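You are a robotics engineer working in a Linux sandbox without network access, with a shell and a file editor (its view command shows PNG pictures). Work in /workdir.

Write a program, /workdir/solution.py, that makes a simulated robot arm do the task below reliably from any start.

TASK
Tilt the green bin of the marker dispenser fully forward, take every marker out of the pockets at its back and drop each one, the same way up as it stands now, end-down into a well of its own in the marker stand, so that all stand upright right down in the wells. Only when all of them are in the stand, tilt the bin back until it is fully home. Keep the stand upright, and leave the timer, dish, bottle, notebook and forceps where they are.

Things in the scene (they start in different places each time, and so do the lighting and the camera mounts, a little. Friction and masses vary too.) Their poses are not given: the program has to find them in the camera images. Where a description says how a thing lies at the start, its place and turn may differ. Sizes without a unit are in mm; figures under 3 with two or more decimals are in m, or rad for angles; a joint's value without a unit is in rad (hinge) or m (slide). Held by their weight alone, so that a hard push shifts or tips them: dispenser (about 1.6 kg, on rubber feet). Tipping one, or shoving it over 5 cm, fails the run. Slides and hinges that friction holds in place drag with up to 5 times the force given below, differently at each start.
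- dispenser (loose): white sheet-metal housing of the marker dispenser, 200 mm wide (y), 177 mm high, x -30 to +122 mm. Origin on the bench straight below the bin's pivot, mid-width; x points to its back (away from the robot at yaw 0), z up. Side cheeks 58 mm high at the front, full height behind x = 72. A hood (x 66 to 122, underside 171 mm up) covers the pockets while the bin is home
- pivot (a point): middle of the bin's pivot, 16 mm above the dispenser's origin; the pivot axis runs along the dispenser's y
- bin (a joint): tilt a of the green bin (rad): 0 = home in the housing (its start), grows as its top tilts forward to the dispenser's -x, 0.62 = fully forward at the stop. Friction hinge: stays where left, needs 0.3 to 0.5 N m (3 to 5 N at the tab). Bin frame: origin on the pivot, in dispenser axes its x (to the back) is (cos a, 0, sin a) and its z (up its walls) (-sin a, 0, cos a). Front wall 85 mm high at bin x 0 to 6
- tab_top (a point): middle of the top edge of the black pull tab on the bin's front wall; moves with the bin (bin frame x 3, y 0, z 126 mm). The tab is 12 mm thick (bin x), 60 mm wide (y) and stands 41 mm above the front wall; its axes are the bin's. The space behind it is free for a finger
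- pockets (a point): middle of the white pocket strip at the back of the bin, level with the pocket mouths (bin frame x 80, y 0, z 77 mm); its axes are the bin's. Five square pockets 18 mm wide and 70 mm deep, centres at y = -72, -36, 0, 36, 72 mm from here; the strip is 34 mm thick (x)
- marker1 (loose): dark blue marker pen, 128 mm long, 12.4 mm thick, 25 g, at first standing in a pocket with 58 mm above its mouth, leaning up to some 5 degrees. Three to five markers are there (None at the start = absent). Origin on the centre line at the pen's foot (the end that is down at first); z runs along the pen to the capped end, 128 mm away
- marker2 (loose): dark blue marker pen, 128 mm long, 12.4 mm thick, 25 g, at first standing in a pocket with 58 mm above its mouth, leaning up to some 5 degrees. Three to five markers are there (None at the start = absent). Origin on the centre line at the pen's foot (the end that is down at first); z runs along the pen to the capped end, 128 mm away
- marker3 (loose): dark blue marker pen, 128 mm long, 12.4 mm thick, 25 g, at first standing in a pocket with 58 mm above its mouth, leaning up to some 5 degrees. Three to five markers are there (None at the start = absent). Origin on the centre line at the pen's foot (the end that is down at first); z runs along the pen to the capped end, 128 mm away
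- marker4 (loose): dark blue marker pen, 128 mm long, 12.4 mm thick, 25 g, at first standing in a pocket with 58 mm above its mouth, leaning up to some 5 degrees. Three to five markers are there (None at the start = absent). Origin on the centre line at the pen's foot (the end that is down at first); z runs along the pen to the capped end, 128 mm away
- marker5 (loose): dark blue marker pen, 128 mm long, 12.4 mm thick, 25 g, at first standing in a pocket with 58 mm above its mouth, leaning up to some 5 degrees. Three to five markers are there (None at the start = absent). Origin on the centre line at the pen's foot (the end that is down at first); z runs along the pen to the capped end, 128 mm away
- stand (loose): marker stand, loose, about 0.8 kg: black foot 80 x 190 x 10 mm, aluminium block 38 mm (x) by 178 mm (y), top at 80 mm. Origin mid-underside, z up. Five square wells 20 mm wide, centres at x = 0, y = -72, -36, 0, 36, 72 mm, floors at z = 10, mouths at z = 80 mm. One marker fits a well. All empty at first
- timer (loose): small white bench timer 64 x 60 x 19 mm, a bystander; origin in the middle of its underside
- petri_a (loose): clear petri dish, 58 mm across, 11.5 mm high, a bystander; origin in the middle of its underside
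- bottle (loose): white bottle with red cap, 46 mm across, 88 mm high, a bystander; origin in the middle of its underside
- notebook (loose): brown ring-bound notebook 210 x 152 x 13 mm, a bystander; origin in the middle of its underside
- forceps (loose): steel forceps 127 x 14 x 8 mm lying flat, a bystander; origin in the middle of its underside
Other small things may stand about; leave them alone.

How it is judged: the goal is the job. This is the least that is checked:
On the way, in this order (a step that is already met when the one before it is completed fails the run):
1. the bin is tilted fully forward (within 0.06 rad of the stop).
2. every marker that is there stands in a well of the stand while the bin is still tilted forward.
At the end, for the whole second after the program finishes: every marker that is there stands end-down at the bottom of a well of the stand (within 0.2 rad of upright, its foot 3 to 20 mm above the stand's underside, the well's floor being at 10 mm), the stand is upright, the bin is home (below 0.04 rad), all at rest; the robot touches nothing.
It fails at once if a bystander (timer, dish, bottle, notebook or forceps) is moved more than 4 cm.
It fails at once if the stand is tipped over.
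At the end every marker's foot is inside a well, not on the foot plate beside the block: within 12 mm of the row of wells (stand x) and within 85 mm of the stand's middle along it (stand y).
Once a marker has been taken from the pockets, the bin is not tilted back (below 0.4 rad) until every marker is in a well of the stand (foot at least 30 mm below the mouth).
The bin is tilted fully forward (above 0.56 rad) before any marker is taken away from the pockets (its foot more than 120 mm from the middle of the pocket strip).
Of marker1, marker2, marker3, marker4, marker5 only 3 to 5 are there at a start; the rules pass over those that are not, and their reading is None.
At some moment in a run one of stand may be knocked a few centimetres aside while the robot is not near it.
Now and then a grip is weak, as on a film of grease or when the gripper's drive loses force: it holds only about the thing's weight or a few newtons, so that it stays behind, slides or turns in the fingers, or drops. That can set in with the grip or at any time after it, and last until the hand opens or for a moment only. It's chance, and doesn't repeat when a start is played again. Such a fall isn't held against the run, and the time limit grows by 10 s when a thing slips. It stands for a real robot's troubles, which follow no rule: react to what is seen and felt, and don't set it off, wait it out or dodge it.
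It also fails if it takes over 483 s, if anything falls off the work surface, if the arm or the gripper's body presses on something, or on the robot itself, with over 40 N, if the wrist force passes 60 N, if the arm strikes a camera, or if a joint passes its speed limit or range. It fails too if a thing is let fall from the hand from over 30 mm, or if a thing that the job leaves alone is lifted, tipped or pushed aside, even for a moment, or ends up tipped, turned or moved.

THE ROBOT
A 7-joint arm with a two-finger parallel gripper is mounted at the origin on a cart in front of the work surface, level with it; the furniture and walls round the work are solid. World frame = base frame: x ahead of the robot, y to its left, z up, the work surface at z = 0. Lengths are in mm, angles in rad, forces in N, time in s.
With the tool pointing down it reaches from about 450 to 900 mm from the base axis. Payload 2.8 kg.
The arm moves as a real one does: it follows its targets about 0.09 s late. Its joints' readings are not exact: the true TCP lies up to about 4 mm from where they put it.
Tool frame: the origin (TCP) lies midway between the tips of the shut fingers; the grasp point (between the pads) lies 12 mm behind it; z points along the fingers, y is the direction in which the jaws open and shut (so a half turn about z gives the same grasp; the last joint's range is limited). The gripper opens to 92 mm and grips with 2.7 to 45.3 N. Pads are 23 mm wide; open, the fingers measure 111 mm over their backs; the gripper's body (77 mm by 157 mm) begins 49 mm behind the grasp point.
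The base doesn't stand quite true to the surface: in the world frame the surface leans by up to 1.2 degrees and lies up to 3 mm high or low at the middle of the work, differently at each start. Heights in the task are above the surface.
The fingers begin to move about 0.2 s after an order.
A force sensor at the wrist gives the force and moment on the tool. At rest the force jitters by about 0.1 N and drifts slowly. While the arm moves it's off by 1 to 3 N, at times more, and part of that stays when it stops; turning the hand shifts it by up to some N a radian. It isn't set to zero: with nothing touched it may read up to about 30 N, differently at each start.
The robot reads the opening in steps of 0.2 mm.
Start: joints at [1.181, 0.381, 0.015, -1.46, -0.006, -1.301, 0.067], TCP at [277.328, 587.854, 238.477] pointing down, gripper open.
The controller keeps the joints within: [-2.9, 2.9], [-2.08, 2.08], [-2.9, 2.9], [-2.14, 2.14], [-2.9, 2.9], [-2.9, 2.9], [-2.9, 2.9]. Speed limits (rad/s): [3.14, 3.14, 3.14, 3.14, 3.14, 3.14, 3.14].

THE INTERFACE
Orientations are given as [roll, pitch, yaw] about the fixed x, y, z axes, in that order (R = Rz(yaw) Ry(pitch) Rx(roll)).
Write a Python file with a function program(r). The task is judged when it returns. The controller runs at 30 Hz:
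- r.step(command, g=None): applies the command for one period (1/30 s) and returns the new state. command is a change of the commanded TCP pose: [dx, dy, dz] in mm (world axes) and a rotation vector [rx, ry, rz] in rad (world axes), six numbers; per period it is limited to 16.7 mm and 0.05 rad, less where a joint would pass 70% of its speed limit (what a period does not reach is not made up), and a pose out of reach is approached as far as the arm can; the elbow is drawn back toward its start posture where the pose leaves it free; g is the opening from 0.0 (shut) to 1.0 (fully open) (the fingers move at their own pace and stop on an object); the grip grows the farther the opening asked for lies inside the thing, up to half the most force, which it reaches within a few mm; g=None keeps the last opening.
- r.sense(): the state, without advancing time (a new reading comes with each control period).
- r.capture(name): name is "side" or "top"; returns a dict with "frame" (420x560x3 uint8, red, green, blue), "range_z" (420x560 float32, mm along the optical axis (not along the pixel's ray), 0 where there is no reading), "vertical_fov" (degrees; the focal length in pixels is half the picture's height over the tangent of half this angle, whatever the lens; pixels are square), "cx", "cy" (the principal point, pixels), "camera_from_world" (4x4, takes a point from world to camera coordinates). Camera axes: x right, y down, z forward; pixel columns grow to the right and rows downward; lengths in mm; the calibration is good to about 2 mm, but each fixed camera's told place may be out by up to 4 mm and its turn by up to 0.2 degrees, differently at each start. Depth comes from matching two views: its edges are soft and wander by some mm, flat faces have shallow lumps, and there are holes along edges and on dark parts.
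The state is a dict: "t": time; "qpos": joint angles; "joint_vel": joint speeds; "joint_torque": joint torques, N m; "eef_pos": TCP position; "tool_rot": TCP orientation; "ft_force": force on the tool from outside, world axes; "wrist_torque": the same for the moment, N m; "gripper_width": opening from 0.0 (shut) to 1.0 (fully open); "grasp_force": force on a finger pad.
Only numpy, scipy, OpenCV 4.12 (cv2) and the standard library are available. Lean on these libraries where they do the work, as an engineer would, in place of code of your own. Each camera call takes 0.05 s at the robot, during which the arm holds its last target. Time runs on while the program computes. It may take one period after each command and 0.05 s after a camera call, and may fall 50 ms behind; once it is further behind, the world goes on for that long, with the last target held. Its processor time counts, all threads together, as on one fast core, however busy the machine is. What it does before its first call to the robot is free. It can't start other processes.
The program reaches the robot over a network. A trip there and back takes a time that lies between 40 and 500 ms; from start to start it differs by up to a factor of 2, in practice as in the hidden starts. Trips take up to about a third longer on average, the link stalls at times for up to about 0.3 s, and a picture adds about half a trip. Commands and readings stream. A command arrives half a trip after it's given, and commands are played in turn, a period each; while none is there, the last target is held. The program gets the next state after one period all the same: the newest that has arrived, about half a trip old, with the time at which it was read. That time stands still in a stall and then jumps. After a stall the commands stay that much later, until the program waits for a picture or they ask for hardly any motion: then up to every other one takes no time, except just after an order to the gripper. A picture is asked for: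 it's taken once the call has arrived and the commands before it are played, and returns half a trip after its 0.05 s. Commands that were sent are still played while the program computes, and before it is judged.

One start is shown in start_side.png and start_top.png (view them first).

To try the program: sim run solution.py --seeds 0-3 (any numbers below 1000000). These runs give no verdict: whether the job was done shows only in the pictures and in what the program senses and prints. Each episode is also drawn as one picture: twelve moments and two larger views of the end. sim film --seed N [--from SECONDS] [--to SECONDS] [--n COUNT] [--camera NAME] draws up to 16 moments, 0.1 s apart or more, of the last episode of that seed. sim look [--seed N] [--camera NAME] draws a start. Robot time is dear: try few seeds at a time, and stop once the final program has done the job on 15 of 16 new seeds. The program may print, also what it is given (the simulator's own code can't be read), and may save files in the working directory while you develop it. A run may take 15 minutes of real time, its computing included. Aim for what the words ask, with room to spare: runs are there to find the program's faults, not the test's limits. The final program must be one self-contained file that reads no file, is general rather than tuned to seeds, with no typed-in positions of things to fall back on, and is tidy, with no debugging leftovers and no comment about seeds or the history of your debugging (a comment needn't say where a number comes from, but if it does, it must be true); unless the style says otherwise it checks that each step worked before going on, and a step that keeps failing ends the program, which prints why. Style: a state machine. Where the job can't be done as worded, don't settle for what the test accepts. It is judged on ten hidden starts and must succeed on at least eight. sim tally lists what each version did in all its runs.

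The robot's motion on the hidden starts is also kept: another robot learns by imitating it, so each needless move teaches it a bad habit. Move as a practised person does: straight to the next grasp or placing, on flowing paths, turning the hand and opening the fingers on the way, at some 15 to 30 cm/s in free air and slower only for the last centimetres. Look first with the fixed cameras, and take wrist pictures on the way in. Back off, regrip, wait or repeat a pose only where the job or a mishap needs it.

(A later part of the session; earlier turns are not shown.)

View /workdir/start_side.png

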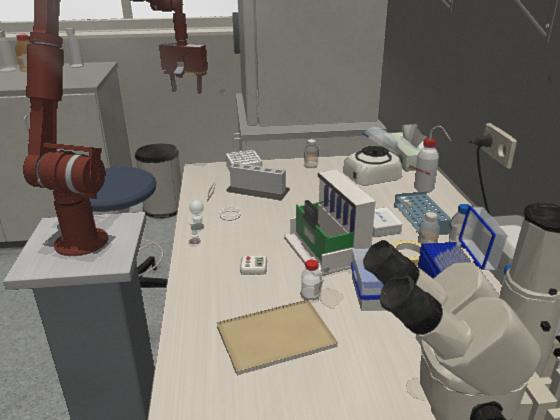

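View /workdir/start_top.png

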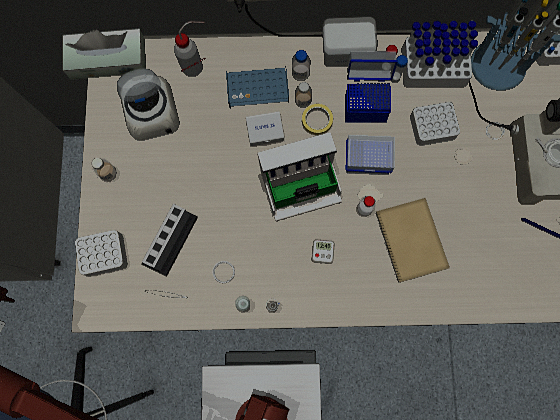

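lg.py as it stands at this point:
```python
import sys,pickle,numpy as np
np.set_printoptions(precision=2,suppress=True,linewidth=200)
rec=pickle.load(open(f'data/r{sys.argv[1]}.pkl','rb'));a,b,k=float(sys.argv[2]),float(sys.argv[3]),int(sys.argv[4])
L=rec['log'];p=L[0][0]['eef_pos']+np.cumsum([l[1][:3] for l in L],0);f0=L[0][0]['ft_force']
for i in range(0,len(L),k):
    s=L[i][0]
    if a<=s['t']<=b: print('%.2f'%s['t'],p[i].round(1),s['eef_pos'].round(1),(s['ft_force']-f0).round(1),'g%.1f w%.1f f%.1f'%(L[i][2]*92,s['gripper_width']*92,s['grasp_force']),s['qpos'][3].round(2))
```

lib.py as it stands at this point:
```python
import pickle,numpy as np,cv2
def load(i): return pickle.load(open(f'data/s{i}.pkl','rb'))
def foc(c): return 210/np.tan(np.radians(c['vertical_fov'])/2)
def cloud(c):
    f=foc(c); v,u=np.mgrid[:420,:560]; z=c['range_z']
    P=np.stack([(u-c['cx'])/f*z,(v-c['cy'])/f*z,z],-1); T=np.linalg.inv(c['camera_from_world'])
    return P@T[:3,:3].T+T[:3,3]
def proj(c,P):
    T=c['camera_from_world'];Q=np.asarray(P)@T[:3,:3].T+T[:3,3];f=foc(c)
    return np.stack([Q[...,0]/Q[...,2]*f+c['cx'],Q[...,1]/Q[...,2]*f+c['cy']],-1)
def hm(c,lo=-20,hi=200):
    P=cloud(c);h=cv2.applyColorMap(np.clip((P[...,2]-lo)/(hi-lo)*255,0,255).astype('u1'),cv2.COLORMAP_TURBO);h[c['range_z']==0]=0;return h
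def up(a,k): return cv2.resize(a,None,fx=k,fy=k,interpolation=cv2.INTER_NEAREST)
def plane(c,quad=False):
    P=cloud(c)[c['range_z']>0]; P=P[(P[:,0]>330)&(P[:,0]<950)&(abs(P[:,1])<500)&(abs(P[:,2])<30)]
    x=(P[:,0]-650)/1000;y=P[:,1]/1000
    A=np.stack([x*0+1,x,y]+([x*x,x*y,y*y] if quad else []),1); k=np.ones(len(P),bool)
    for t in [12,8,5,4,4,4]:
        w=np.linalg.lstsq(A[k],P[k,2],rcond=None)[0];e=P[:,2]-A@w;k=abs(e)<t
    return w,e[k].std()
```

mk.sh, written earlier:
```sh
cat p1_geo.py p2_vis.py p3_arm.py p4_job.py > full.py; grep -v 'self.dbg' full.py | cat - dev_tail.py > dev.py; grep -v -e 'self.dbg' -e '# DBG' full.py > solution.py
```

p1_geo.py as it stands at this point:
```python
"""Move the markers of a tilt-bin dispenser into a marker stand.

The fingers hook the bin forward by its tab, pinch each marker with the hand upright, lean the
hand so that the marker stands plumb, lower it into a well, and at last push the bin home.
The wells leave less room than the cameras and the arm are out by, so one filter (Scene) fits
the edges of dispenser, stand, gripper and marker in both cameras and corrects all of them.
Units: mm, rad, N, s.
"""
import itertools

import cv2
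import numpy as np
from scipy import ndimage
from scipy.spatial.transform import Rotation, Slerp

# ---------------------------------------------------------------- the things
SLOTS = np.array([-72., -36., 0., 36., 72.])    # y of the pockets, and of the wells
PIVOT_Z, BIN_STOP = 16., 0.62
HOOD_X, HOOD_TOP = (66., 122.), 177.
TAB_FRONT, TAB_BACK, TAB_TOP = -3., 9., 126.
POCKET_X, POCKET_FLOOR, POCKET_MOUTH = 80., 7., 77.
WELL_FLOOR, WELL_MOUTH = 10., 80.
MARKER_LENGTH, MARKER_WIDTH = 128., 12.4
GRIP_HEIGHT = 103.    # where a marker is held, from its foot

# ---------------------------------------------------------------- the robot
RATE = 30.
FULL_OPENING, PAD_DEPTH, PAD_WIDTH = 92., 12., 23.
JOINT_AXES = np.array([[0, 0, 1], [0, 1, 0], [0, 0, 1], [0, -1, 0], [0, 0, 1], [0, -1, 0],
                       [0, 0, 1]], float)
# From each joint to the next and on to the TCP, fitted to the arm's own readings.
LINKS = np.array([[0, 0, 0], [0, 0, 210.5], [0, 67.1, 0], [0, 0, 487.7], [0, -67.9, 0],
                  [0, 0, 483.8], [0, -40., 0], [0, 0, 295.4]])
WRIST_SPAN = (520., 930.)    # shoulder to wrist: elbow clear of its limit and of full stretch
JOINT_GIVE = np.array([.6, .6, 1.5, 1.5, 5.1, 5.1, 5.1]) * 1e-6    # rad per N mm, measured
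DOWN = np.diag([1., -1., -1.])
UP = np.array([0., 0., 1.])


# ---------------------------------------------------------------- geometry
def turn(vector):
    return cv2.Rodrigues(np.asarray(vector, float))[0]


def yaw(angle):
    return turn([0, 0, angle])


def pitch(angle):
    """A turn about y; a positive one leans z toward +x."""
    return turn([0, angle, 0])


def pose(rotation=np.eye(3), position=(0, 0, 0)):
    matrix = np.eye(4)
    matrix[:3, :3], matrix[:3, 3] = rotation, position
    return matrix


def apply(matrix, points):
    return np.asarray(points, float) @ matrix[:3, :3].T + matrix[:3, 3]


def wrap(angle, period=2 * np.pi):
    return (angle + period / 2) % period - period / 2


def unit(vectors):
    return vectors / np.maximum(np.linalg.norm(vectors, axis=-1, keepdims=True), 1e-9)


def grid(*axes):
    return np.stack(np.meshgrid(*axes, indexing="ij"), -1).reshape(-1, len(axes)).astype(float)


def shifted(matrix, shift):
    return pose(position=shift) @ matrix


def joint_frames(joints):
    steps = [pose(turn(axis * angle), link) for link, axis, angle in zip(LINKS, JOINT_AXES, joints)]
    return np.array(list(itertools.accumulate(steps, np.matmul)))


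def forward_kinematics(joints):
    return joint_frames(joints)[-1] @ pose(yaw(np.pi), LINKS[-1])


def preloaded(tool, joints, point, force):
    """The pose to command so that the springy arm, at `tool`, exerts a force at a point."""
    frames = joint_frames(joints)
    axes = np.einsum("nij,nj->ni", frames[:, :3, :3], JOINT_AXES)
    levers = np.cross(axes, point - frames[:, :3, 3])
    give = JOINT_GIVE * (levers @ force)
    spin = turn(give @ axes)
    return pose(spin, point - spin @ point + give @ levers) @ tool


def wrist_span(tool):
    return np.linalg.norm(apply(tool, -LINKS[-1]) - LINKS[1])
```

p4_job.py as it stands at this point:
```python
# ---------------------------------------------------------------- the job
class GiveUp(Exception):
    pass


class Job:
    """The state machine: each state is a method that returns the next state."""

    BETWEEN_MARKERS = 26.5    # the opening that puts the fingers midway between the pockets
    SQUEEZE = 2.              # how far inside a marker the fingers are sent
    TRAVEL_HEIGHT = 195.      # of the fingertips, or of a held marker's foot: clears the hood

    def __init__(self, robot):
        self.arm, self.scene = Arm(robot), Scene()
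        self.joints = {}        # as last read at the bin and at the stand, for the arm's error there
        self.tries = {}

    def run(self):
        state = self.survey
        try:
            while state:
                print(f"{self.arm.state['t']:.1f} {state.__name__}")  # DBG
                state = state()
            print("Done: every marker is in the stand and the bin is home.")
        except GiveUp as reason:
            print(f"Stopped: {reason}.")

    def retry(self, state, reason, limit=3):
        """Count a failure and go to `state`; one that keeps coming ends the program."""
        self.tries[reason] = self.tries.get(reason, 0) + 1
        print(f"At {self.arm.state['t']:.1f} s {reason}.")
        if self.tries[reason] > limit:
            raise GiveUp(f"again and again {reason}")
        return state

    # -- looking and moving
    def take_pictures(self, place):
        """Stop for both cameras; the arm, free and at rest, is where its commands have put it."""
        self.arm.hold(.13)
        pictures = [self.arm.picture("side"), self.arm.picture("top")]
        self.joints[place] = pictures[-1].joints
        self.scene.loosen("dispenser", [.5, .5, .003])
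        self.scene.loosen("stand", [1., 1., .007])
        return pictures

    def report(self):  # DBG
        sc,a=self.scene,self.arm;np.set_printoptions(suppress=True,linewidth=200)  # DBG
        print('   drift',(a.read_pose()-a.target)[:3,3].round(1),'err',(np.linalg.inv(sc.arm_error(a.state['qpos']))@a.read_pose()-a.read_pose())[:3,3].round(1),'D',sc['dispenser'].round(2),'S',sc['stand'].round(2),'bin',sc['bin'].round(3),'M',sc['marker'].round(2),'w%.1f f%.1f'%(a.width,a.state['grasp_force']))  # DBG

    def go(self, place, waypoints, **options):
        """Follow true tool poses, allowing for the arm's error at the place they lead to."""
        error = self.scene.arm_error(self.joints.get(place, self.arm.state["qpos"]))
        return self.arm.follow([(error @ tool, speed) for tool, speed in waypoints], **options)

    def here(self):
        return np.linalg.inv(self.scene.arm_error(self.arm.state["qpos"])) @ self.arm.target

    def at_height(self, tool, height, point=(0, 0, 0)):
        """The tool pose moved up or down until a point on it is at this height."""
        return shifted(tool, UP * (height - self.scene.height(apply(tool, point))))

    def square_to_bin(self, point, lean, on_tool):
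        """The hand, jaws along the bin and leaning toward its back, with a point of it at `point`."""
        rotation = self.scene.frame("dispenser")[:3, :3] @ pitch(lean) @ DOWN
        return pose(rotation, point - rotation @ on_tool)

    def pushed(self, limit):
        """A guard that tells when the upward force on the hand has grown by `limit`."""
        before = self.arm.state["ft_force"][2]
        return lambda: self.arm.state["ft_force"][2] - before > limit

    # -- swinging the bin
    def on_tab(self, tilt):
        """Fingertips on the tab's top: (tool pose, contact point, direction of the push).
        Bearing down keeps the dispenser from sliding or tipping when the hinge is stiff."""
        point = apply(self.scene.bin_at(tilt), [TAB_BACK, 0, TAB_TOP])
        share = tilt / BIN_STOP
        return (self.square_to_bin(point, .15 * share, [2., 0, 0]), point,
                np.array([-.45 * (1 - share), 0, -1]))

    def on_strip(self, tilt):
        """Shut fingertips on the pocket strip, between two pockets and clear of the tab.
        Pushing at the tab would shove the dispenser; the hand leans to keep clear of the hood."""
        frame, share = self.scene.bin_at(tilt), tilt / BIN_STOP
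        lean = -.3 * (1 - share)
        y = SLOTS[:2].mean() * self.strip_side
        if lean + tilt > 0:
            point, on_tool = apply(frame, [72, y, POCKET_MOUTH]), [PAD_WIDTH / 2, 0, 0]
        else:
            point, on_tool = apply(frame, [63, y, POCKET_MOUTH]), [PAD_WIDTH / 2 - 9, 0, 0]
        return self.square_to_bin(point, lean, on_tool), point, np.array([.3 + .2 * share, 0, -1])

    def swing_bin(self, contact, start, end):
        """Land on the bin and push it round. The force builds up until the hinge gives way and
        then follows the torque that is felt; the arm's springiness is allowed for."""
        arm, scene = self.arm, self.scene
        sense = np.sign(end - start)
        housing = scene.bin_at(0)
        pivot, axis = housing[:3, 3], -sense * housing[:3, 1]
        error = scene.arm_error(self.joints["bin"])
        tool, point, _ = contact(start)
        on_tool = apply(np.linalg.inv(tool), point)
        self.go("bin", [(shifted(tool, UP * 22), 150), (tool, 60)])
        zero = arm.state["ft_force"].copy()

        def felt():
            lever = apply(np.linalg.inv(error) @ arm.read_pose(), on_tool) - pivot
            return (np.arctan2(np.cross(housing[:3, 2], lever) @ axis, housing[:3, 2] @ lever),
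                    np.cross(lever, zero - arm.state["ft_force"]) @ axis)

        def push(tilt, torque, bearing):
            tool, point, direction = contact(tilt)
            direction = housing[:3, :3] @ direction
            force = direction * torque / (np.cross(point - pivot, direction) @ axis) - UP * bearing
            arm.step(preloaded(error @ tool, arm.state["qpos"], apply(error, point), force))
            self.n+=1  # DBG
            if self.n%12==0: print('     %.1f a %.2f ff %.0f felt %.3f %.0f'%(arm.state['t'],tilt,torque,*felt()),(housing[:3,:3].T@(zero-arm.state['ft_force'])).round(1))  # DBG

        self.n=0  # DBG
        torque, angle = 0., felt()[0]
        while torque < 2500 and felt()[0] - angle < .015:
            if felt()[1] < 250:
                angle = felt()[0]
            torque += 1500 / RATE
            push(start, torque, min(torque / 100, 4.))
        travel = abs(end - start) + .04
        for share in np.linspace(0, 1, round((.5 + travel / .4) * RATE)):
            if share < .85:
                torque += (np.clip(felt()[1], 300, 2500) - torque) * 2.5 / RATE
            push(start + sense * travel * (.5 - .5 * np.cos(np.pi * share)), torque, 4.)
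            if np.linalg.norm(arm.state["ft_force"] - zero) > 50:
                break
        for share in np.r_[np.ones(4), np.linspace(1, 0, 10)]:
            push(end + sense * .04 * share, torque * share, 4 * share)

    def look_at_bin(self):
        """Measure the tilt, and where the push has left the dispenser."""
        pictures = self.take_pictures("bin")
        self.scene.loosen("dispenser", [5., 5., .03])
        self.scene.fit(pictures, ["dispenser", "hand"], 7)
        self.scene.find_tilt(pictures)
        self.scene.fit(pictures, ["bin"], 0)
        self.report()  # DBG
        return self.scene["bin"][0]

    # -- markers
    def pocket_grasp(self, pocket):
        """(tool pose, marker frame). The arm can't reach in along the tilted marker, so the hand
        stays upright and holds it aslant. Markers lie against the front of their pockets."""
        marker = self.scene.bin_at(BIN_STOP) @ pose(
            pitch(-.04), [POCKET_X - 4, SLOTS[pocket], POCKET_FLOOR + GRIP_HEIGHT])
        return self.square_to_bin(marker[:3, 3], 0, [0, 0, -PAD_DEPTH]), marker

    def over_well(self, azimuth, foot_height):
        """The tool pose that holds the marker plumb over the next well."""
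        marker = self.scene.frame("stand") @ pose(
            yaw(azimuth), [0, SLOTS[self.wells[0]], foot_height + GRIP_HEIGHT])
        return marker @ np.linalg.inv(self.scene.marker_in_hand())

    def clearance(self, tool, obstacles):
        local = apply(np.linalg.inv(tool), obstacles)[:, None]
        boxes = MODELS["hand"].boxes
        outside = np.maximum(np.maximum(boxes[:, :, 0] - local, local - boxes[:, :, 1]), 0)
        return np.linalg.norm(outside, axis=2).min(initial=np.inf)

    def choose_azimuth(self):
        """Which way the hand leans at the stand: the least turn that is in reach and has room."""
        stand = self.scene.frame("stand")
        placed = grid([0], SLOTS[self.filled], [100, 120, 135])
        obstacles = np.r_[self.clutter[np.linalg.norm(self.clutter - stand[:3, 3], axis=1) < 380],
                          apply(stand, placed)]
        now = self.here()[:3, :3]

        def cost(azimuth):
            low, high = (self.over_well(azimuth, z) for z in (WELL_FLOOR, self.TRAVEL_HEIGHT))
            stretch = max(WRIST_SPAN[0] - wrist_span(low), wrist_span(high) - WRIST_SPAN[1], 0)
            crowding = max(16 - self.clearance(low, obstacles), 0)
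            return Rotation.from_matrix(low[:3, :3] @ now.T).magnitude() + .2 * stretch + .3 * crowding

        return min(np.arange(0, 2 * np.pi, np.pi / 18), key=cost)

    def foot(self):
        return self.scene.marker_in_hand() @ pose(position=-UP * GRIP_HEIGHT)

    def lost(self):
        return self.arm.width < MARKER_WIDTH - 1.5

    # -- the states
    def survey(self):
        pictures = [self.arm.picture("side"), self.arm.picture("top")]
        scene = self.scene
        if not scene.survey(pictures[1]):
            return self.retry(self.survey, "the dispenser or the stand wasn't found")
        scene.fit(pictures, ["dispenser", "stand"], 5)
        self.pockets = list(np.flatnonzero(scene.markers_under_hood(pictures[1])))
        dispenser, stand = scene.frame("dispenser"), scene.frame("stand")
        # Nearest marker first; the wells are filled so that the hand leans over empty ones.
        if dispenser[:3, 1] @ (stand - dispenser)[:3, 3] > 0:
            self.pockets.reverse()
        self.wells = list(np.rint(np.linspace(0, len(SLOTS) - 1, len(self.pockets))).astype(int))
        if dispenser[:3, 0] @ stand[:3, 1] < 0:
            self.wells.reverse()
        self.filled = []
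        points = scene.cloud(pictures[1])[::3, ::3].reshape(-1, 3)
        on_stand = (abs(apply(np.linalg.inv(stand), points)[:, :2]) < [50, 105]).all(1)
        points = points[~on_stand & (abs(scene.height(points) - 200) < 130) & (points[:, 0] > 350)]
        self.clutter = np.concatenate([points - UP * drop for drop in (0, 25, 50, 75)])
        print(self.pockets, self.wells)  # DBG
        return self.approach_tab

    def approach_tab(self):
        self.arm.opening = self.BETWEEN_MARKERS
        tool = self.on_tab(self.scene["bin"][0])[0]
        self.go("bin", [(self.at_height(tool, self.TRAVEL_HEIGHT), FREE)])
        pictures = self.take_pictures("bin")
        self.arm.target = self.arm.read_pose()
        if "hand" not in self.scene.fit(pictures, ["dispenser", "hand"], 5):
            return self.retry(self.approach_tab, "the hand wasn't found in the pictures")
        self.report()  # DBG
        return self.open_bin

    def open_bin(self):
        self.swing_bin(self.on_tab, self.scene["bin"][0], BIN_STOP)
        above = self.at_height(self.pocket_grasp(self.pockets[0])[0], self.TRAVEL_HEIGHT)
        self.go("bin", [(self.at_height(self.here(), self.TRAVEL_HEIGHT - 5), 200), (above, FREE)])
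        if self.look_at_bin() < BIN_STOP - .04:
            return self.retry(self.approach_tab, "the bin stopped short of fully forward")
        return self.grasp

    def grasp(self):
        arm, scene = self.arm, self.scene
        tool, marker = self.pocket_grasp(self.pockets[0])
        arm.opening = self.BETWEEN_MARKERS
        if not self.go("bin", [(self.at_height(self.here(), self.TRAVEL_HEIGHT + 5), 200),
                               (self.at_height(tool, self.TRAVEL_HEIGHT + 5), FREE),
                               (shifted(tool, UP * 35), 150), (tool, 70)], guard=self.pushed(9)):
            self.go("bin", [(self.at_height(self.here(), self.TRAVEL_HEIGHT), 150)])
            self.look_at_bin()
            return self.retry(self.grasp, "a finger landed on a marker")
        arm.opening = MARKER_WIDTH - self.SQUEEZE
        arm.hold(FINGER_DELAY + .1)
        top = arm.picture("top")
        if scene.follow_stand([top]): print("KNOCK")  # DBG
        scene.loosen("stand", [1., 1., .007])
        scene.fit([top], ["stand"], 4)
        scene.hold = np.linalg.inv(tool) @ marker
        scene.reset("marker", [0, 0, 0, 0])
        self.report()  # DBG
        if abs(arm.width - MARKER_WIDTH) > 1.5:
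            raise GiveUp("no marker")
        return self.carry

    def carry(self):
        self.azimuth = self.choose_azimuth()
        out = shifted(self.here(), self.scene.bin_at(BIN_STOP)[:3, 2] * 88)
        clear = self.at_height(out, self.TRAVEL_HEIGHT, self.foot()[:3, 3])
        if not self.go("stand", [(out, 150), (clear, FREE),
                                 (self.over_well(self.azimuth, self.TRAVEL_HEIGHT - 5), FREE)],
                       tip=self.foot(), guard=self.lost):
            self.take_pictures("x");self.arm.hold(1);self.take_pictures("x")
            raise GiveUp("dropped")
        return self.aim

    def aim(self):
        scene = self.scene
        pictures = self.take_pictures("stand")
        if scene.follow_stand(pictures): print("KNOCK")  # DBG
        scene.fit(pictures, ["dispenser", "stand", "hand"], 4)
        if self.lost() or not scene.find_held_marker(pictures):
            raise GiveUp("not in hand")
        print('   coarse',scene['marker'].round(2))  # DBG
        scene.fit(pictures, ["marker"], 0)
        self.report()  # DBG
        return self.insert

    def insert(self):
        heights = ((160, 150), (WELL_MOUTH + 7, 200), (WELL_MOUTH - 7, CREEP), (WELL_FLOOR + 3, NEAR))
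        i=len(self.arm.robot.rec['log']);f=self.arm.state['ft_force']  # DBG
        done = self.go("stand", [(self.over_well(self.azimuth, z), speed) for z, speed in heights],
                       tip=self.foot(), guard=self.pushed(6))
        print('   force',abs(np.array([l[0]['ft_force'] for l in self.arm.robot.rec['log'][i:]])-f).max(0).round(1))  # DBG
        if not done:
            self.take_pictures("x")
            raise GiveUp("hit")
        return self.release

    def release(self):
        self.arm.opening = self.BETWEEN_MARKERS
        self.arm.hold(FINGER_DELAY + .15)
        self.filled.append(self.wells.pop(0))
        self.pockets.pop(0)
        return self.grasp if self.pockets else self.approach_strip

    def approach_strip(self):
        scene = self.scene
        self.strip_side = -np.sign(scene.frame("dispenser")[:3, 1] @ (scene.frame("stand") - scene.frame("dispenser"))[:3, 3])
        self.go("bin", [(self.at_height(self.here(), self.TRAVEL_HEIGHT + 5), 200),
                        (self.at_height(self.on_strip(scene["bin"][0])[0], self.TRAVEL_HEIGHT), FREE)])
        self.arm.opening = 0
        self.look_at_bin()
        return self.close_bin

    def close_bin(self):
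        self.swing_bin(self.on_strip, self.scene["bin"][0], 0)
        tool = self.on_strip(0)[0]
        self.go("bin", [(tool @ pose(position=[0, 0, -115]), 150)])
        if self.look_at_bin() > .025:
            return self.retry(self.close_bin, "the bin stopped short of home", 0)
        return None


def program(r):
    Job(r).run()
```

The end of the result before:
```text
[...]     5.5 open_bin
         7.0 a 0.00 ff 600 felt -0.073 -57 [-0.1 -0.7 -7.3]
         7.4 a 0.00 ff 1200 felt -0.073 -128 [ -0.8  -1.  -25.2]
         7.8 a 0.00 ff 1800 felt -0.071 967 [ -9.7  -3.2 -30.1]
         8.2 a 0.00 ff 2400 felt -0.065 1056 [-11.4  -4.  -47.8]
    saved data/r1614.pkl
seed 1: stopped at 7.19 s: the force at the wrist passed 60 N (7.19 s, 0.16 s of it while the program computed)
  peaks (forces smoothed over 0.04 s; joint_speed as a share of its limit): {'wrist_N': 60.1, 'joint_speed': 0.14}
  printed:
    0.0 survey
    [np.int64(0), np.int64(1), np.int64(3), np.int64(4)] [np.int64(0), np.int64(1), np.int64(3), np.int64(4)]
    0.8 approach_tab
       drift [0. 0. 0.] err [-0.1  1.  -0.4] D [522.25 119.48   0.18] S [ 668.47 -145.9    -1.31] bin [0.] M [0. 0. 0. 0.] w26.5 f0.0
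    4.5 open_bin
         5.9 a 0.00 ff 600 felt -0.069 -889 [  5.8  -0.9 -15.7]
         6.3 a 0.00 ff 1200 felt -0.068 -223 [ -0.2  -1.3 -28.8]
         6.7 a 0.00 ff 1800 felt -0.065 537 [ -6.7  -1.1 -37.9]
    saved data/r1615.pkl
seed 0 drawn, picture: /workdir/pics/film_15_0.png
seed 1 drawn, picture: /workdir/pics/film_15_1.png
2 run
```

```bash
cd /workdir; python3 lg.py 1614 6.3 9 2; python3 lg.py 1615 5.2 9 2
cat > t5.py <<'E'
from full import *
import pickle,sys
from lib import up
ims=[]
for f in [1614,1615,1509]:
    rec=pickle.load(open(f'data/r{f}.pkl','rb'));P=[Picture(n,c,s['qpos']) for n,c,s,i in rec['pics']]
    sc=Scene();sc.survey(P[1]);sc.fit(P[:2],['dispenser','stand'],5);sc.fit(P[2:4],['dispenser','hand'],5)
    T=np.linalg.inv(sc.arm_error(P[3].joints));print(apply(np.linalg.inv(T)@sc.bin_at(0),[3,0,126]))
    p=P[2];k=10;im=up(np.uint8(p.colour[...,::-1]),k).copy();w=rec['pics'][2][2]['gripper_width']*46
    def ln(F,a,b): cv2.line(im,*[tuple(np.int32((sc.project(p,apply(F,x))[0]+.5)*k)) for x in(a,b)],(0,255,255),1)
    for a,b in rectangle((-11.5,11.5),(w,w+9.5),0)+rectangle((-11.5,11.5),(-w,-w-9.5),0): ln(sc.frame('hand',p),a,b)
    for a,b in rectangle((-3,9),(-30,30),126): ln(sc.frame('bin'),a,b)
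    for a,b in rectangle(*HAND_BODY[:2],-79.5): ln(sc.frame('hand',p),a,b)
    u,v=np.int32(sc.project(p,sc.frame('hand',p)[:3,3])[0]*k);ims.append(im[v-500:v+400,u-300:u+300])
cv2.imwrite('pics/a.png',np.hstack(ims))
E
python3 t5.py
```

View /workdir/pics/a.png

```text
6.30 [504.  -51.1 146.9] [513.1 -56.3 189.7] [ 0.7 -2.   0.4] g26.5 w26.5 f0.0 -1.79
6.38 [504.  -51.1 144.3] [511.  -55.6 181.8] [ 1.6 -1.5  0.1] g26.5 w26.5 f0.0 -1.81
6.44 [504.  -51.1 142.8] [508.7 -54.9 174.6] [ 0.8 -1.3 -0.5] g26.5 w26.5 f0.0 -1.82
6.52 [504.  -51.1 142.3] [506.7 -54.  167.5] [ 0.3 -2.  -0.5] g26.5 w26.5 f0.0 -1.83
6.58 [504.  -51.1 142.2] [506.3 -53.6 161.6] [ 0.8 -1.6 -0.1] g26.5 w26.5 f0.0 -1.84
6.64 [502.1 -50.5 140.6] [506.2 -53.4 157.1] [ 1.4 -1.6  0.2] g26.5 w26.5 f0.0 -1.85
6.71 [500.2 -49.9 139. ] [506.4 -53.4 152.8] [ 1.6 -1.3  0.3] g26.5 w26.5 f0.0 -1.85
6.78 [498.4 -49.4 137.4] [506.8 -53.4 148.4] [ 0.8 -1.7 -0.1] g26.5 w26.5 f0.0 -1.86
6.85 [496.5 -48.8 135.9] [507.1 -53.4 145.4] [ 1.7 -1.5  0.2] g26.5 w26.5 f0.0 -1.86
6.91 [495.1 -48.4 134.7] [507.3 -53.2 144.1] [ 1.  -1.5  3.3] g26.5 w26.5 f1.1 -1.86
6.95 [493.6 -47.9 133.6] [507.2 -53.3 144. ] [ 1.2 -1.1  7.2] g26.5 w26.5 f3.4 -1.86
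7.00 [492.1 -47.4 132.4] [507.3 -53.3 143.9] [-2.  -0.2 11.6] g26.5 w26.5 f5.7 -1.86
7.12 [490.6 -46.9 131.2] [507.3 -53.2 143.8] [-1.6 -0.8 16.7] g26.5 w26.5 f8.2 -1.86
7.17 [489.1 -46.5 130.1] [507.2 -53.2 143.8] [-0.4 -0.6 18.9] g26.5 w26.5 f9.2 -1.86
7.24 [487.6 -46.  128.9] [507.2 -53.2 143.7] [ 1.5 -0.6 20.7] g26.5 w26.5 f10.4 -1.87
7.31 [486.1 -45.5 127.7] [507.1 -53.2 143.7] [ 1.5 -1.6 20.6] g26.5 w26.5 f10.3 -1.87
7.38 [484.6 -45.1 126.5] [507.1 -53.2 143.6] [ 2.  -1.4 25.2] g26.5 w26.5 f12.6 -1.87
7.45 [483.1 -44.6 125.3] [507.1 -53.2 143.6] [ 1.9 -1.3 28.1] g26.5 w26.5 f14.0 -1.87
7.52 [481.6 -44.1 124.2] [507.1 -53.2 143.5] [ 2.6 -1.1 30. ] g26.5 w26.5 f14.9 -1.87
7.57 [480.1 -43.7 123. ] [507.  -53.2 143.5] [ 3.6 -1.2 31.3] g26.5 w26.5 f15.6 -1.87
7.65 [478.5 -43.2 121.8] [507.  -53.2 143.5] [ 6.4 -1.9 30.8] g26.5 w26.5 f15.4 -1.87
7.72 [477.  -42.7 120.6] [506.9 -53.2 143.5] [ 9.  -2.2 30.5] g26.5 w26.5 f15.3 -1.87
7.78 [475.5 -42.3 119.4] [506.9 -53.1 143.5] [11.1 -2.8 29.9] g26.5 w26.5 f15.1 -1.87
7.83 [474.  -41.8 118.2] [506.8 -53.2 143.4] [10.4 -2.6 33.7] g26.5 w26.5 f16.9 -1.87
7.92 [472.5 -41.4 117. ] [506.8 -53.1 143.3] [11.  -2.5 37.4] g26.5 w26.5 f18.7 -1.87
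7.98 [471.  -40.9 115.8] [506.8 -53.1 143.3] [12.1 -3.  39.4] g26.5 w26.5 f19.8 -1.87
8.02 [469.5 -40.4 114.7] [506.8 -53.1 143.3] [12.5 -3.2 40.8] g26.5 w26.5 f20.3 -1.87
8.12 [468.  -40.  113.5] [506.5 -53.  143.2] [13.  -2.9 44.9] g26.5 w26.5 f22.4 -1.87
8.18 [466.4 -39.5 112.3] [506.1 -52.8 143.1] [13.  -2.9 47.6] g26.5 w26.5 f23.8 -1.87
8.22 [464.9 -39.1 111.1] [505.8 -52.7 143.1] [12.9 -3.2 50.3] g26.5 w26.5 f25.0 -1.87
5.26 [528.6 121.6 141.2] [534.9 120.1 173.2] [-0.8  0.4 -0.7] g26.5 w26.5 f0.0 -1.75
5.33 [528.6 121.6 139.4] [533.  119.5 165.4] [-1.4 -0.5  0.4] g26.5 w26.5 f0.0 -1.76
5.39 [528.6 121.6 138.7] [531.1 119.2 158.8] [-1.2 -0.4 -0.6] g26.5 w26.5 f0.0 -1.77
5.45 [528.6 121.6 138.6] [530.8 119.1 154.2] [-0.7 -0.4 -0.1] g26.5 w26.5 f0.0 -1.78
5.51 [527.6 121.4 137.7] [531.1 119.3 150.3] [-0.6 -0.2  0.3] g26.5 w26.5 f0.0 -1.78
5.59 [525.6 121.2 136.1] [531.4 119.5 145.3] [-0.7  0.1 -0. ] g26.5 w26.5 f0.0 -1.79
5.66 [523.7 120.9 134.4] [531.4 119.7 142.1] [-0.7 -0.2  0.1] g26.5 w26.5 f0.0 -1.79
5.71 [521.7 120.6 132.7] [531.4 119.9 140.9] [-0.8 -0.   3.9] g26.5 w26.5 f1.8 -1.79
5.75 [520.  120.4 131.3] [531.5 119.9 140.8] [-3.3  0.2  8.9] g26.5 w26.5 f4.3 -1.79
5.85 [518.4 120.1 130. ] [531.5 119.9 140.6] [-6.8 -0.5 14.6] g26.5 w26.5 f7.1 -1.79
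5.92 [516.8 119.9 128.8] [531.5 119.8 140.6] [-5.8 -0.3 17.3] g26.5 w26.5 f8.6 -1.79
5.98 [515.2 119.6 127.5] [531.4 119.9 140.5] [-4.6 -0.3 20.2] g26.5 w26.5 f9.9 -1.79
6.05 [513.6 119.3 126.3] [531.4 119.8 140.5] [-3.   0.4 23. ] g26.5 w26.5 f11.3 -1.79
6.11 [512.  119.1 125. ] [531.4 119.8 140.5] [-2.6  0.6 23.4] g26.5 w26.5 f11.5 -1.79
6.16 [510.4 118.8 123.8] [531.4 119.8 140.4] [-1.8  0.8 25.2] g26.5 w26.5 f12.5 -1.79
6.24 [508.9 118.6 122.5] [531.3 119.8 140.4] [-0.4  1.  27.3] g26.5 w26.5 f13.5 -1.8
6.30 [507.3 118.3 121.3] [531.3 119.8 140.3] [-0.3  1.  29.5] g26.5 w26.5 f14.6 -1.8
6.37 [505.7 118.  120. ] [531.3 119.8 140.3] [-0.4  0.9 32. ] g26.5 w26.5 f16.0 -1.8
6.46 [504.  117.7 118.8] [531.2 119.8 140.3] [ 2.7  1.5 31.4] g26.5 w26.5 f15.5 -1.8
6.53 [502.4 117.5 117.5] [531.1 119.8 140.3] [ 5.4  1.4 30.9] g26.5 w26.5 f15.4 -1.8
6.58 [500.8 117.2 116.2] [531.  119.8 140.2] [ 5.3  1.6 34.4] g26.5 w26.5 f17.1 -1.8
6.65 [499.2 116.9 115. ] [531.  119.8 140.1] [ 5.8  2.1 36.8] g26.5 w26.5 f18.3 -1.8
6.72 [497.6 116.6 113.7] [530.8 119.8 140.1] [ 6.1  2.  39.5] g26.5 w26.5 f19.6 -1.8
6.78 [496.  116.4 112.5] [530.3 119.6 140.1] [ 6.1  2.5 42.4] g26.5 w26.5 f21.2 -1.8
6.86 [494.4 116.1 111.2] [529.7 119.5 140. ] [ 6.4  3.4 45.8] g26.5 w26.5 f22.9 -1.8
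6.91 [492.8 115.8 109.9] [529.3 119.5 140. ] [ 6.   3.  48.1] g26.5 w26.5 f24.0 -1.8
6.98 [494.3 116.  111. ] [528.7 119.3 139.9] [ 6.1  3.4 51.6] g26.5 w26.5 f25.8 -1.8
[503.06884386 -51.96114693 142.4025797 ]
[527.73079338 118.991409   138.40365107]
[ 498.56982061 -148.90352774  137.0350455 ]
```

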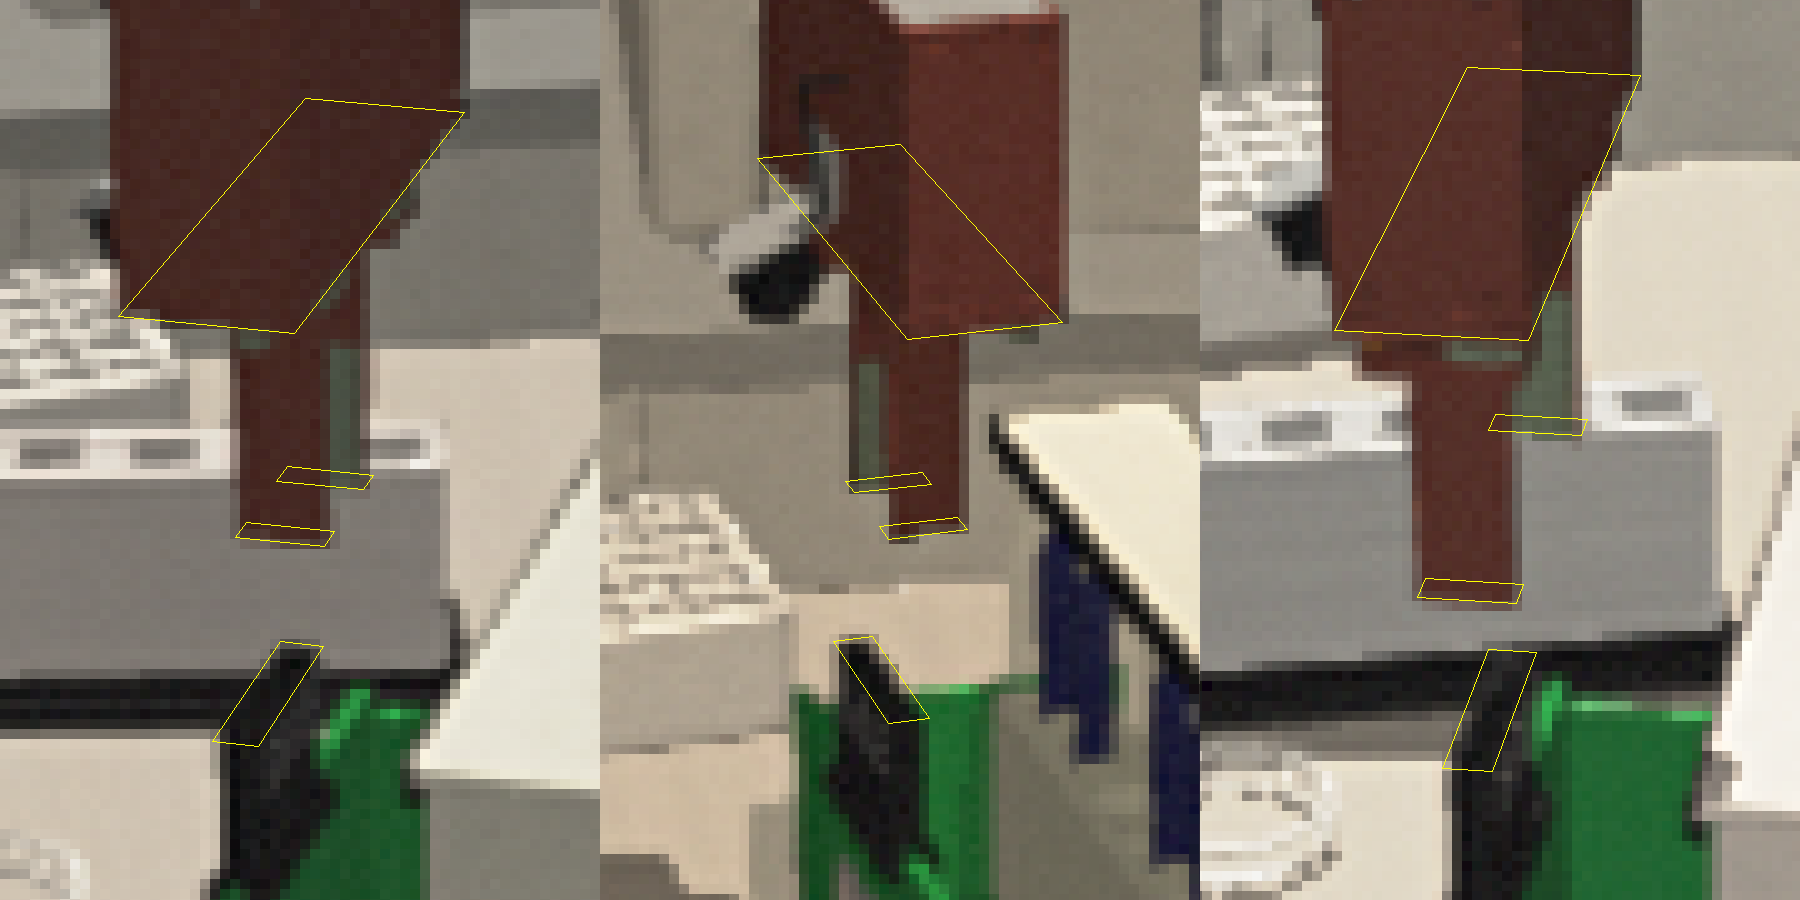

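```bash
cd /workdir; python3 - <<'E'
s=open('p1_geo.py').read()
s=s.replace("JOINT_AXES = ","TIP = 2.    # the fingertips touch this far beyond the TCP\nJOINT_AXES = ",1)
open('p1_geo.py','w').write(s)
s=open('p4_job.py').read()
s=s.replace(".15 * share, [2., 0, 0]), point,",".03 + .12 * share, [0, 0, TIP]), point,").replace("-.45 * (1 - share)","-.55 * (1 - share)")
s=s.replace("[PAD_WIDTH / 2, 0, 0]","[PAD_WIDTH / 2, 0, TIP]").replace("[PAD_WIDTH / 2 - 9, 0, 0]","[PAD_WIDTH / 2 - 9, 0, TIP]")
a=s.index("    def swing_bin");b=s.index("    def look_at_bin")
s=s[:a]+'''    def swing_bin(self, contact, start, end):
        """Land on the bin and push it round. The force builds up until the hinge gives way and
        then follows the torque that is felt; the arm's springiness is allowed for."""
        arm, sense = self.arm, np.sign(end - start)
        housing = self.scene.bin_at(0)
        pivot, axis = housing[:3, 3], -sense * housing[:3, 1]
        error = self.scene.arm_error(self.joints["bin"])
        tool, point, _ = contact(start)
        on_tool = apply(np.linalg.inv(tool), point)
        self.go("bin", [(shifted(tool, UP * 22), 150), (tool, 50)])
        zero, radius_error = arm.state["ft_force"].copy(), 0.

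        def lever_to(point):
            return point - pivot - axis * (axis @ (point - pivot))

        def felt():
            """The angle that the fingertips have gone round, their lever, and their force."""
            lever = lever_to(apply(np.linalg.inv(error) @ arm.read_pose(), on_tool))
            return (np.cross(unit(lever_to(point)), unit(lever)) @ axis, lever,
                    zero - arm.state["ft_force"])

        def push(tilt, torque):
            nonlocal radius_error
            tool, touch, direction = contact(tilt)
            lever, direction = lever_to(touch), housing[:3, :3] @ direction
            _, felt_lever, felt_force = felt()
            if felt_force[2] < -5:
                off = np.clip(np.linalg.norm(felt_lever) - np.linalg.norm(lever_to(point)), -4, 4)
                radius_error += (off - radius_error) * 5 / RATE
            force = direction * torque / (np.cross(lever, direction) @ axis)
            force *= min(1, 46 / (np.linalg.norm(force) + 1e-9))
            force -= unit(lever) * min(torque / 100, 3)
            tool = shifted(tool, unit(lever) * radius_error)
            arm.step(preloaded(error @ tool, arm.state["qpos"], apply(error, touch), force))
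            self.n+=1  # DBG
            if self.n%10==0: print('     %.1f a %.2f ff %.0f r %.1f felt %.3f %.0f'%(arm.state['t'],tilt,torque,radius_error,felt()[0],np.cross(*felt()[1:]) @ axis),(housing[:3,:3].T@(zero-arm.state['ft_force'])).round(1))  # DBG

        self.n=0  # DBG
        torque, seated = 0., None
        while torque < 2200 and (seated is None or felt()[0] - seated < .008):
            if seated is None and felt()[2][2] < -6:
                seated = felt()[0]
            torque += 1300 / RATE
            push(start, torque)
        travel = abs(end - start) + .03
        for share in np.linspace(0, 1, round((.5 + travel / .4) * RATE)):
            _, lever, force = felt()
            if np.linalg.norm(force) > 52:
                break
            if share < .9:
                torque += (np.clip(np.cross(lever, force) @ axis, 300, 2600) - torque) * 2.5 / RATE
            tilt = start + sense * travel * (.5 - .5 * np.cos(np.pi * share))
            push(tilt, torque)
        for share in np.r_[np.ones(4), np.linspace(1, 0, 10)]:
            push(tilt - sense * .03 * (1 - share), torque * share)

'''+s[b:]
open('p4_job.py','w').write(s)
E
sh mk.sh; sim run dev.py --seeds 0-1
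```

```text
seed 0: ran (57.98 s, 1.08 s of it while the program computed)
  peaks (forces smoothed over 0.04 s; joint_speed as a share of its limit): {'wrist_N': 46.59, 'joint_speed': 0.21}
  printed:
    0.0 survey
    [np.int64(3), np.int64(2), np.int64(1)] [np.int64(4), np.int64(2), np.int64(0)]
    1.1 approach_tab
       drift [0. 0. 0.] err [ 0.9 -0.1  0.7] D [500.83 -49.12  -0.39] S [499.99 252.41   1.47] bin [0.] M [0. 0. 0. 0.] w26.5 f0.0
    5.5 open_bin
         6.9 a 0.00 ff 433 r 0.0 felt 0.001 -46 [ 0.4 -0.6 -0.1]
         7.3 a 0.00 ff 867 r -0.2 felt 0.001 15 [ -1.   -0.7 -12.1]
         7.6 a 0.00 ff 1300 r -0.6 felt 0.002 498 [ -5.1  -1.9 -16.8]
         7.9 a 0.00 ff 1733 r -0.7 felt 0.003 946 [ -9.3  -3.3 -24.9]
         8.2 a 0.00 ff 2167 r -0.9 felt 0.011 1195 [-11.4  -3.3 -31. ]
         8.6 a 0.03 ff 1593 r -1.2 felt 0.036 1177 [-10.9  -3.6 -42.3]
         8.9 a 0.14 ff 1351 r -1.4 felt 0.045 1193 [-10.5  -3.6 -35.3]
         9.3 a 0.28 ff 1273 r -1.2 felt 0.076 1317 [-10.4  -3.  -27.9]
         9.6 a 0.44 ff 1274 r -1.3 felt 0.186 1271 [ -7.5  -2.7 -23.8]
         9.9 a 0.57 ff 1253 r -1.4 felt 0.332 1198 [ -3.2  -2.2 -24.5]
         10.2 a 0.64 ff 1234 r -1.5 felt 0.478 1099 [  1.5  -1.3 -24.6]
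         10.6 a 0.65 ff 1097 r -1.5 felt 0.586 1160 [  5.   -2.  -25.8]
       drift [ 0. -0. -0.] err [0.8 0.2 0.6] D [500.89 -48.59  -0.39] S [499.71 252.64   1.47] bin [0.601] M [0. 0. 0. 0.] w26.5 f0.0
    13.2 grasp
       drift [ 0.1  0.3 -0.2] err [0.9 0.3 0.6] D [500.89 -48.58  -0.39] S [499.76 252.62   1.47] bin [0.601] M [0. 0. 0. 0.] w11.8 f22.6
    15.4 carry
    17.7 aim
       coarse [-2.  0. -1.  0.]
       drift [0.1 0.  0. ] err [ 0.8 -1.2  0.5] D [500.11 -50.79  -0.39] S [498.58 250.14   1.47] bin [0.599] M [ 0.42  0.01 -1.08  0.03] w11.8 f22.6
    19.1 insert
       force [0.9 1.1 0.8]
    21.6 release
    21.9 grasp
       drift [ 0.1  0.1 -0.1] err [ 0.3 -1.4  0.7] D [500.11 -50.78  -0.39] S [498.73 250.     1.47] bin [0.599] M [0. 0. 0. 0.] w11.8 f22.6
    25.8 carry
    28.1 aim
       coarse [6.84 0.   6.95 0.12]
       drift [ 0.1 -0.   0. ] err [ 0.6 -1.6  0.8] D [499.67 -51.08  -0.39] S [498.24 249.57   1.47] bin [0.598] M [4.78 0.02 7.1  0.07] w11.8 f22.6
    29.7 insert
       force [1.  1.5 2. ]
    32.3 release
    32.6 grasp
       drift [0.  0.1 0.1] err [ 0.8 -1.8  1.2] D [499.44 -51.05  -0.39] S [498.05 249.32   1.47] bin [0.601] M [4.67 0.01 7.11 0.07] w26.5 f0.0
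    At 35.2 s a finger landed on a marker.
    35.2 grasp
       drift [0.2 0.  0.1] err [-0.  -1.8  1.3] D [499.44 -51.06  -0.39] S [498.2  249.46   1.47] bin [0.601] M [0. 0. 0. 0.] w11.8 f22.6
    38.6 carry
    41.0 aim
       coarse [-0.  0. -3.  0.]
       drift [ 0.  -0.1  0. ] err [ 0.8 -2.1  1.4] D [499.8  -51.2   -0.39] S [498.56 249.45   1.47] bin [0.601] M [ 2.1  -0.03 -3.08  0.04] w11.8 f22.6
    42.4 insert
       force [1.  0.9 1.3]
    44.9 release
    45.2 approach_strip
       drift [0.  0.4 0.1] err [ 0.3 -1.9  1.6] D [499.82 -50.8   -0.39] S [498.5  249.48   1.47] bin [0.598] M [ 2.16 -0.02 -3.08  0.04] w0.5 f0.0
    48.5 close_bin
         50.1 a 0.60 ff 433 r 0.0 felt -0.003 -6 [-0.  -0.8  0.2]
         50.4 a 0.60 ff 867 r 0.8 felt 0.000 530 [  3.4  -0.3 -10.7]
         50.7 a 0.60 ff 1300 r 0.9 felt 0.002 833 [  5.5  -0.3 -15.5]
         51.1 a 0.60 ff 1733 r 0.8 felt 0.005 926 [  6.   -0.5 -17.8]
         51.4 a 0.58 ff 1440 r 0.7 felt 0.018 945 [  5.4  -0.9 -21. ]
         51.8 a 0.50 ff 1152 r 0.6 felt 0.032 933 [  4.5  -1.1 -23.5]
         52.1 a 0.36 ff 1017 r 0.6 felt 0.055 943 [  4.7  -0.3 -20.5]
         52.4 a 0.20 ff 981 r 0.8 felt 0.155 976 [  3.6  -0.5 -18.9]
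         52.8 a 0.06 ff 943 r 1.2 felt 0.285 922 [  2.3  -1.2 -15.2]
         53.1 a -0.02 ff 941 r 2.1 felt 0.431 1003 [  1.4  -0.2 -14.4]
         53.4 a -0.03 ff 941 r 3.4 felt 0.524 1019 [  0.5  -0.5 -13.7]
       drift [-0.   0.3  0.1] err [ 0.3 -1.9  1.6] D [499.64 -51.34  -0.39] S [498.5  249.39   1.47] bin [-0.009] M [ 2.18 -0.02 -3.08  0.04] w0.5 f0.0
    Done: every marker is in the stand and the bin is home.
    saved data/r1706.pkl
seed 1: ran (61.57 s, 1.37 s of it while the program computed)
  peaks (forces smoothed over 0.04 s; joint_speed as a share of its limit): {'wrist_N': 33.97, 'joint_speed': 0.36}
  printed:
    0.0 survey
    [np.int64(0), np.int64(1), np.int64(3), np.int64(4)] [np.int64(0), np.int64(1), np.int64(3), np.int64(4)]
    0.8 approach_tab
       drift [0. 0. 0.] err [ 0.1  1.2 -0.1] D [522.12 119.46   0.18] S [ 668.32 -145.91   -1.31] bin [0.] M [0. 0. 0. 0.] w26.5 f0.0
    4.5 open_bin
         5.9 a 0.00 ff 433 r 0.0 felt 0.001 -84 [ 0.4 -0.  -4.1]
         6.2 a 0.00 ff 867 r 0.5 felt 0.002 -131 [ -0.2  -0.3 -18.1]
         6.6 a 0.00 ff 1300 r 0.5 felt 0.003 490 [ -5.3  -0.5 -20.8]
         6.9 a 0.00 ff 1294 r 0.4 felt 0.017 626 [ -6.6  -0.5 -29.5]
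         7.2 a 0.07 ff 905 r 0.1 felt 0.040 532 [ -5.2  -0.5 -31.1]
         7.6 a 0.19 ff 683 r 0.2 felt 0.049 649 [ -5.6  -0.4 -22.1]
         7.9 a 0.35 ff 693 r 0.3 felt 0.146 676 [ -4.2   0.1 -16. ]
         8.3 a 0.50 ff 704 r 0.2 felt 0.301 637 [ -0.9  -0.2 -18. ]
         8.6 a 0.61 ff 673 r 0.1 felt 0.459 630 [  1.5  -0.3 -16.1]
         8.9 a 0.65 ff 659 r 0.0 felt 0.569 516 [  4.4   0.1 -15.4]
         9.2 a 0.63 ff 293 r 0.0 felt 0.584 1419 [ -1.4  -0.5 -19.1]
       drift [-0.1 -0.1  0.4] err [0.5 0.6 0.2] D [523.02 119.12   0.18] S [ 668.86 -146.31   -1.31] bin [0.614] M [0. 0. 0. 0.] w26.5 f0.0
    11.6 grasp
       drift [ 0.  0. -0.] err [0.5 0.6 0.2] D [523.02 119.12   0.18] S [ 668.8  -146.32   -1.31] bin [0.614] M [0. 0. 0. 0.] w11.8 f22.6
    13.7 carry
    15.7 aim
       coarse [-2.  0. -1.  0.]
       drift [0.1 0.  0.5] err [ 1.2  0.2 -0.9] D [523.84 119.15   0.18] S [ 669.68 -146.13   -1.32] bin [0.614] M [ 1.15 -0.07 -1.13  0.04] w11.8 f22.6
    16.9 insert
       force [1.3 1.3 1.2]
    19.4 release
    19.7 grasp
       drift [-0.1 -0.2  0.3] err [ 1.3  0.9 -0.2] D [523.83 119.19   0.18] S [ 669.63 -146.01   -1.31] bin [0.614] M [0. 0. 0. 0.] w11.8 f22.6
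    23.0 carry
    25.2 aim
       coarse [-1.97  0.   -1.   -0.03]
       drift [ 0.  -0.3  0.5] err [ 1.3  0.3 -0.9] D [524.03 119.16   0.18] S [ 669.85 -145.94   -1.31] bin [0.614] M [ 0.76  0.02 -1.09  0.03] w11.8 f22.6
    26.4 insert
       force [0.7 1.  1.7]
    28.9 release
    29.2 grasp
       drift [-0.1 -0.3  0.2] err [ 1.4  1.2 -0.1] D [524.03 119.18   0.18] S [ 669.82 -145.89   -1.31] bin [0.614] M [0. 0. 0. 0.] w11.8 f22.6
    32.8 carry
    35.2 aim
       coarse [-4.  0. -1.  0.]
       drift [-0.  -0.4  0.5] err [ 1.2  0.3 -0.8] D [524.04 118.94   0.18] S [ 669.88 -146.17   -1.31] bin [0.613] M [ 1.39  0.07 -1.15  0.04] w11.8 f22.6
    36.4 insert
       force [0.8 1.5 1.1]
    39.0 release
    39.3 grasp
    KNOCK
       drift [ 0.  -0.2  0.4] err [ 1.5  1.  -0. ] D [524.05 118.93   0.18] S [ 639.43 -188.36   -1.32] bin [0.613] M [0. 0. 0. 0.] w11.8 f22.6
    43.1 carry
    45.9 aim
       coarse [-4.  0.  2.  0.]
       drift [0.1 0.1 0.3] err [ 1.3  0.3 -0.4] D [524.12 118.98   0.18] S [ 639.54 -188.53   -1.32] bin [0.613] M [-0.5   0.09  1.93  0.02] w11.8 f22.6
    47.1 insert
       force [1.6 1.1 1.4]
    49.6 release
    50.0 approach_strip
       drift [ 0.  -0.3  0.7] err [1.9 0.5 0.1] D [524.47 119.34   0.18] S [ 639.68 -188.49   -1.32] bin [0.613] M [-0.46  0.08  1.93  0.02] w0.5 f0.0
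    53.1 close_bin
         54.7 a 0.61 ff 433 r 0.0 felt -0.001 153 [ 0.9  0.  -4. ]
         55.0 a 0.61 ff 867 r 1.0 felt 0.005 315 [  1.4   0.2 -11.1]
         55.4 a 0.59 ff 643 r 1.2 felt 0.015 331 [  1.3  -0.3 -11.9]
         55.7 a 0.50 ff 474 r 1.1 felt 0.025 346 [  1.3  -0.5 -12.1]
         56.0 a 0.36 ff 405 r 1.2 felt 0.099 393 [  1.2   0.1 -10.9]
         56.4 a 0.20 ff 368 r 1.3 felt 0.240 360 [-0.2 -0.1 -9.6]
         56.7 a 0.06 ff 347 r 1.6 felt 0.381 290 [-1.2 -0.3 -7.4]
         57.0 a -0.02 ff 343 r 2.6 felt 0.492 303 [-1.2  0.1 -6.1]
         57.4 a -0.03 ff 343 r 3.3 felt 0.561 1003 [  2.1  -1.2 -11.4]
       drift [-0.1 -0.2  0.4] err [1.7 0.4 0.2] D [524.44 119.38   0.18] S [ 639.61 -188.54   -1.32] bin [-0.026] M [-0.4   0.07  1.93  0.02] w0.5 f0.0
    Done: every marker is in the stand and the bin is home.
    saved data/r1708.pkl
seed 0 drawn, picture: /workdir/pics/film_17_0.png
seed 1 drawn, picture: /workdir/pics/film_17_1.png
2 run
```

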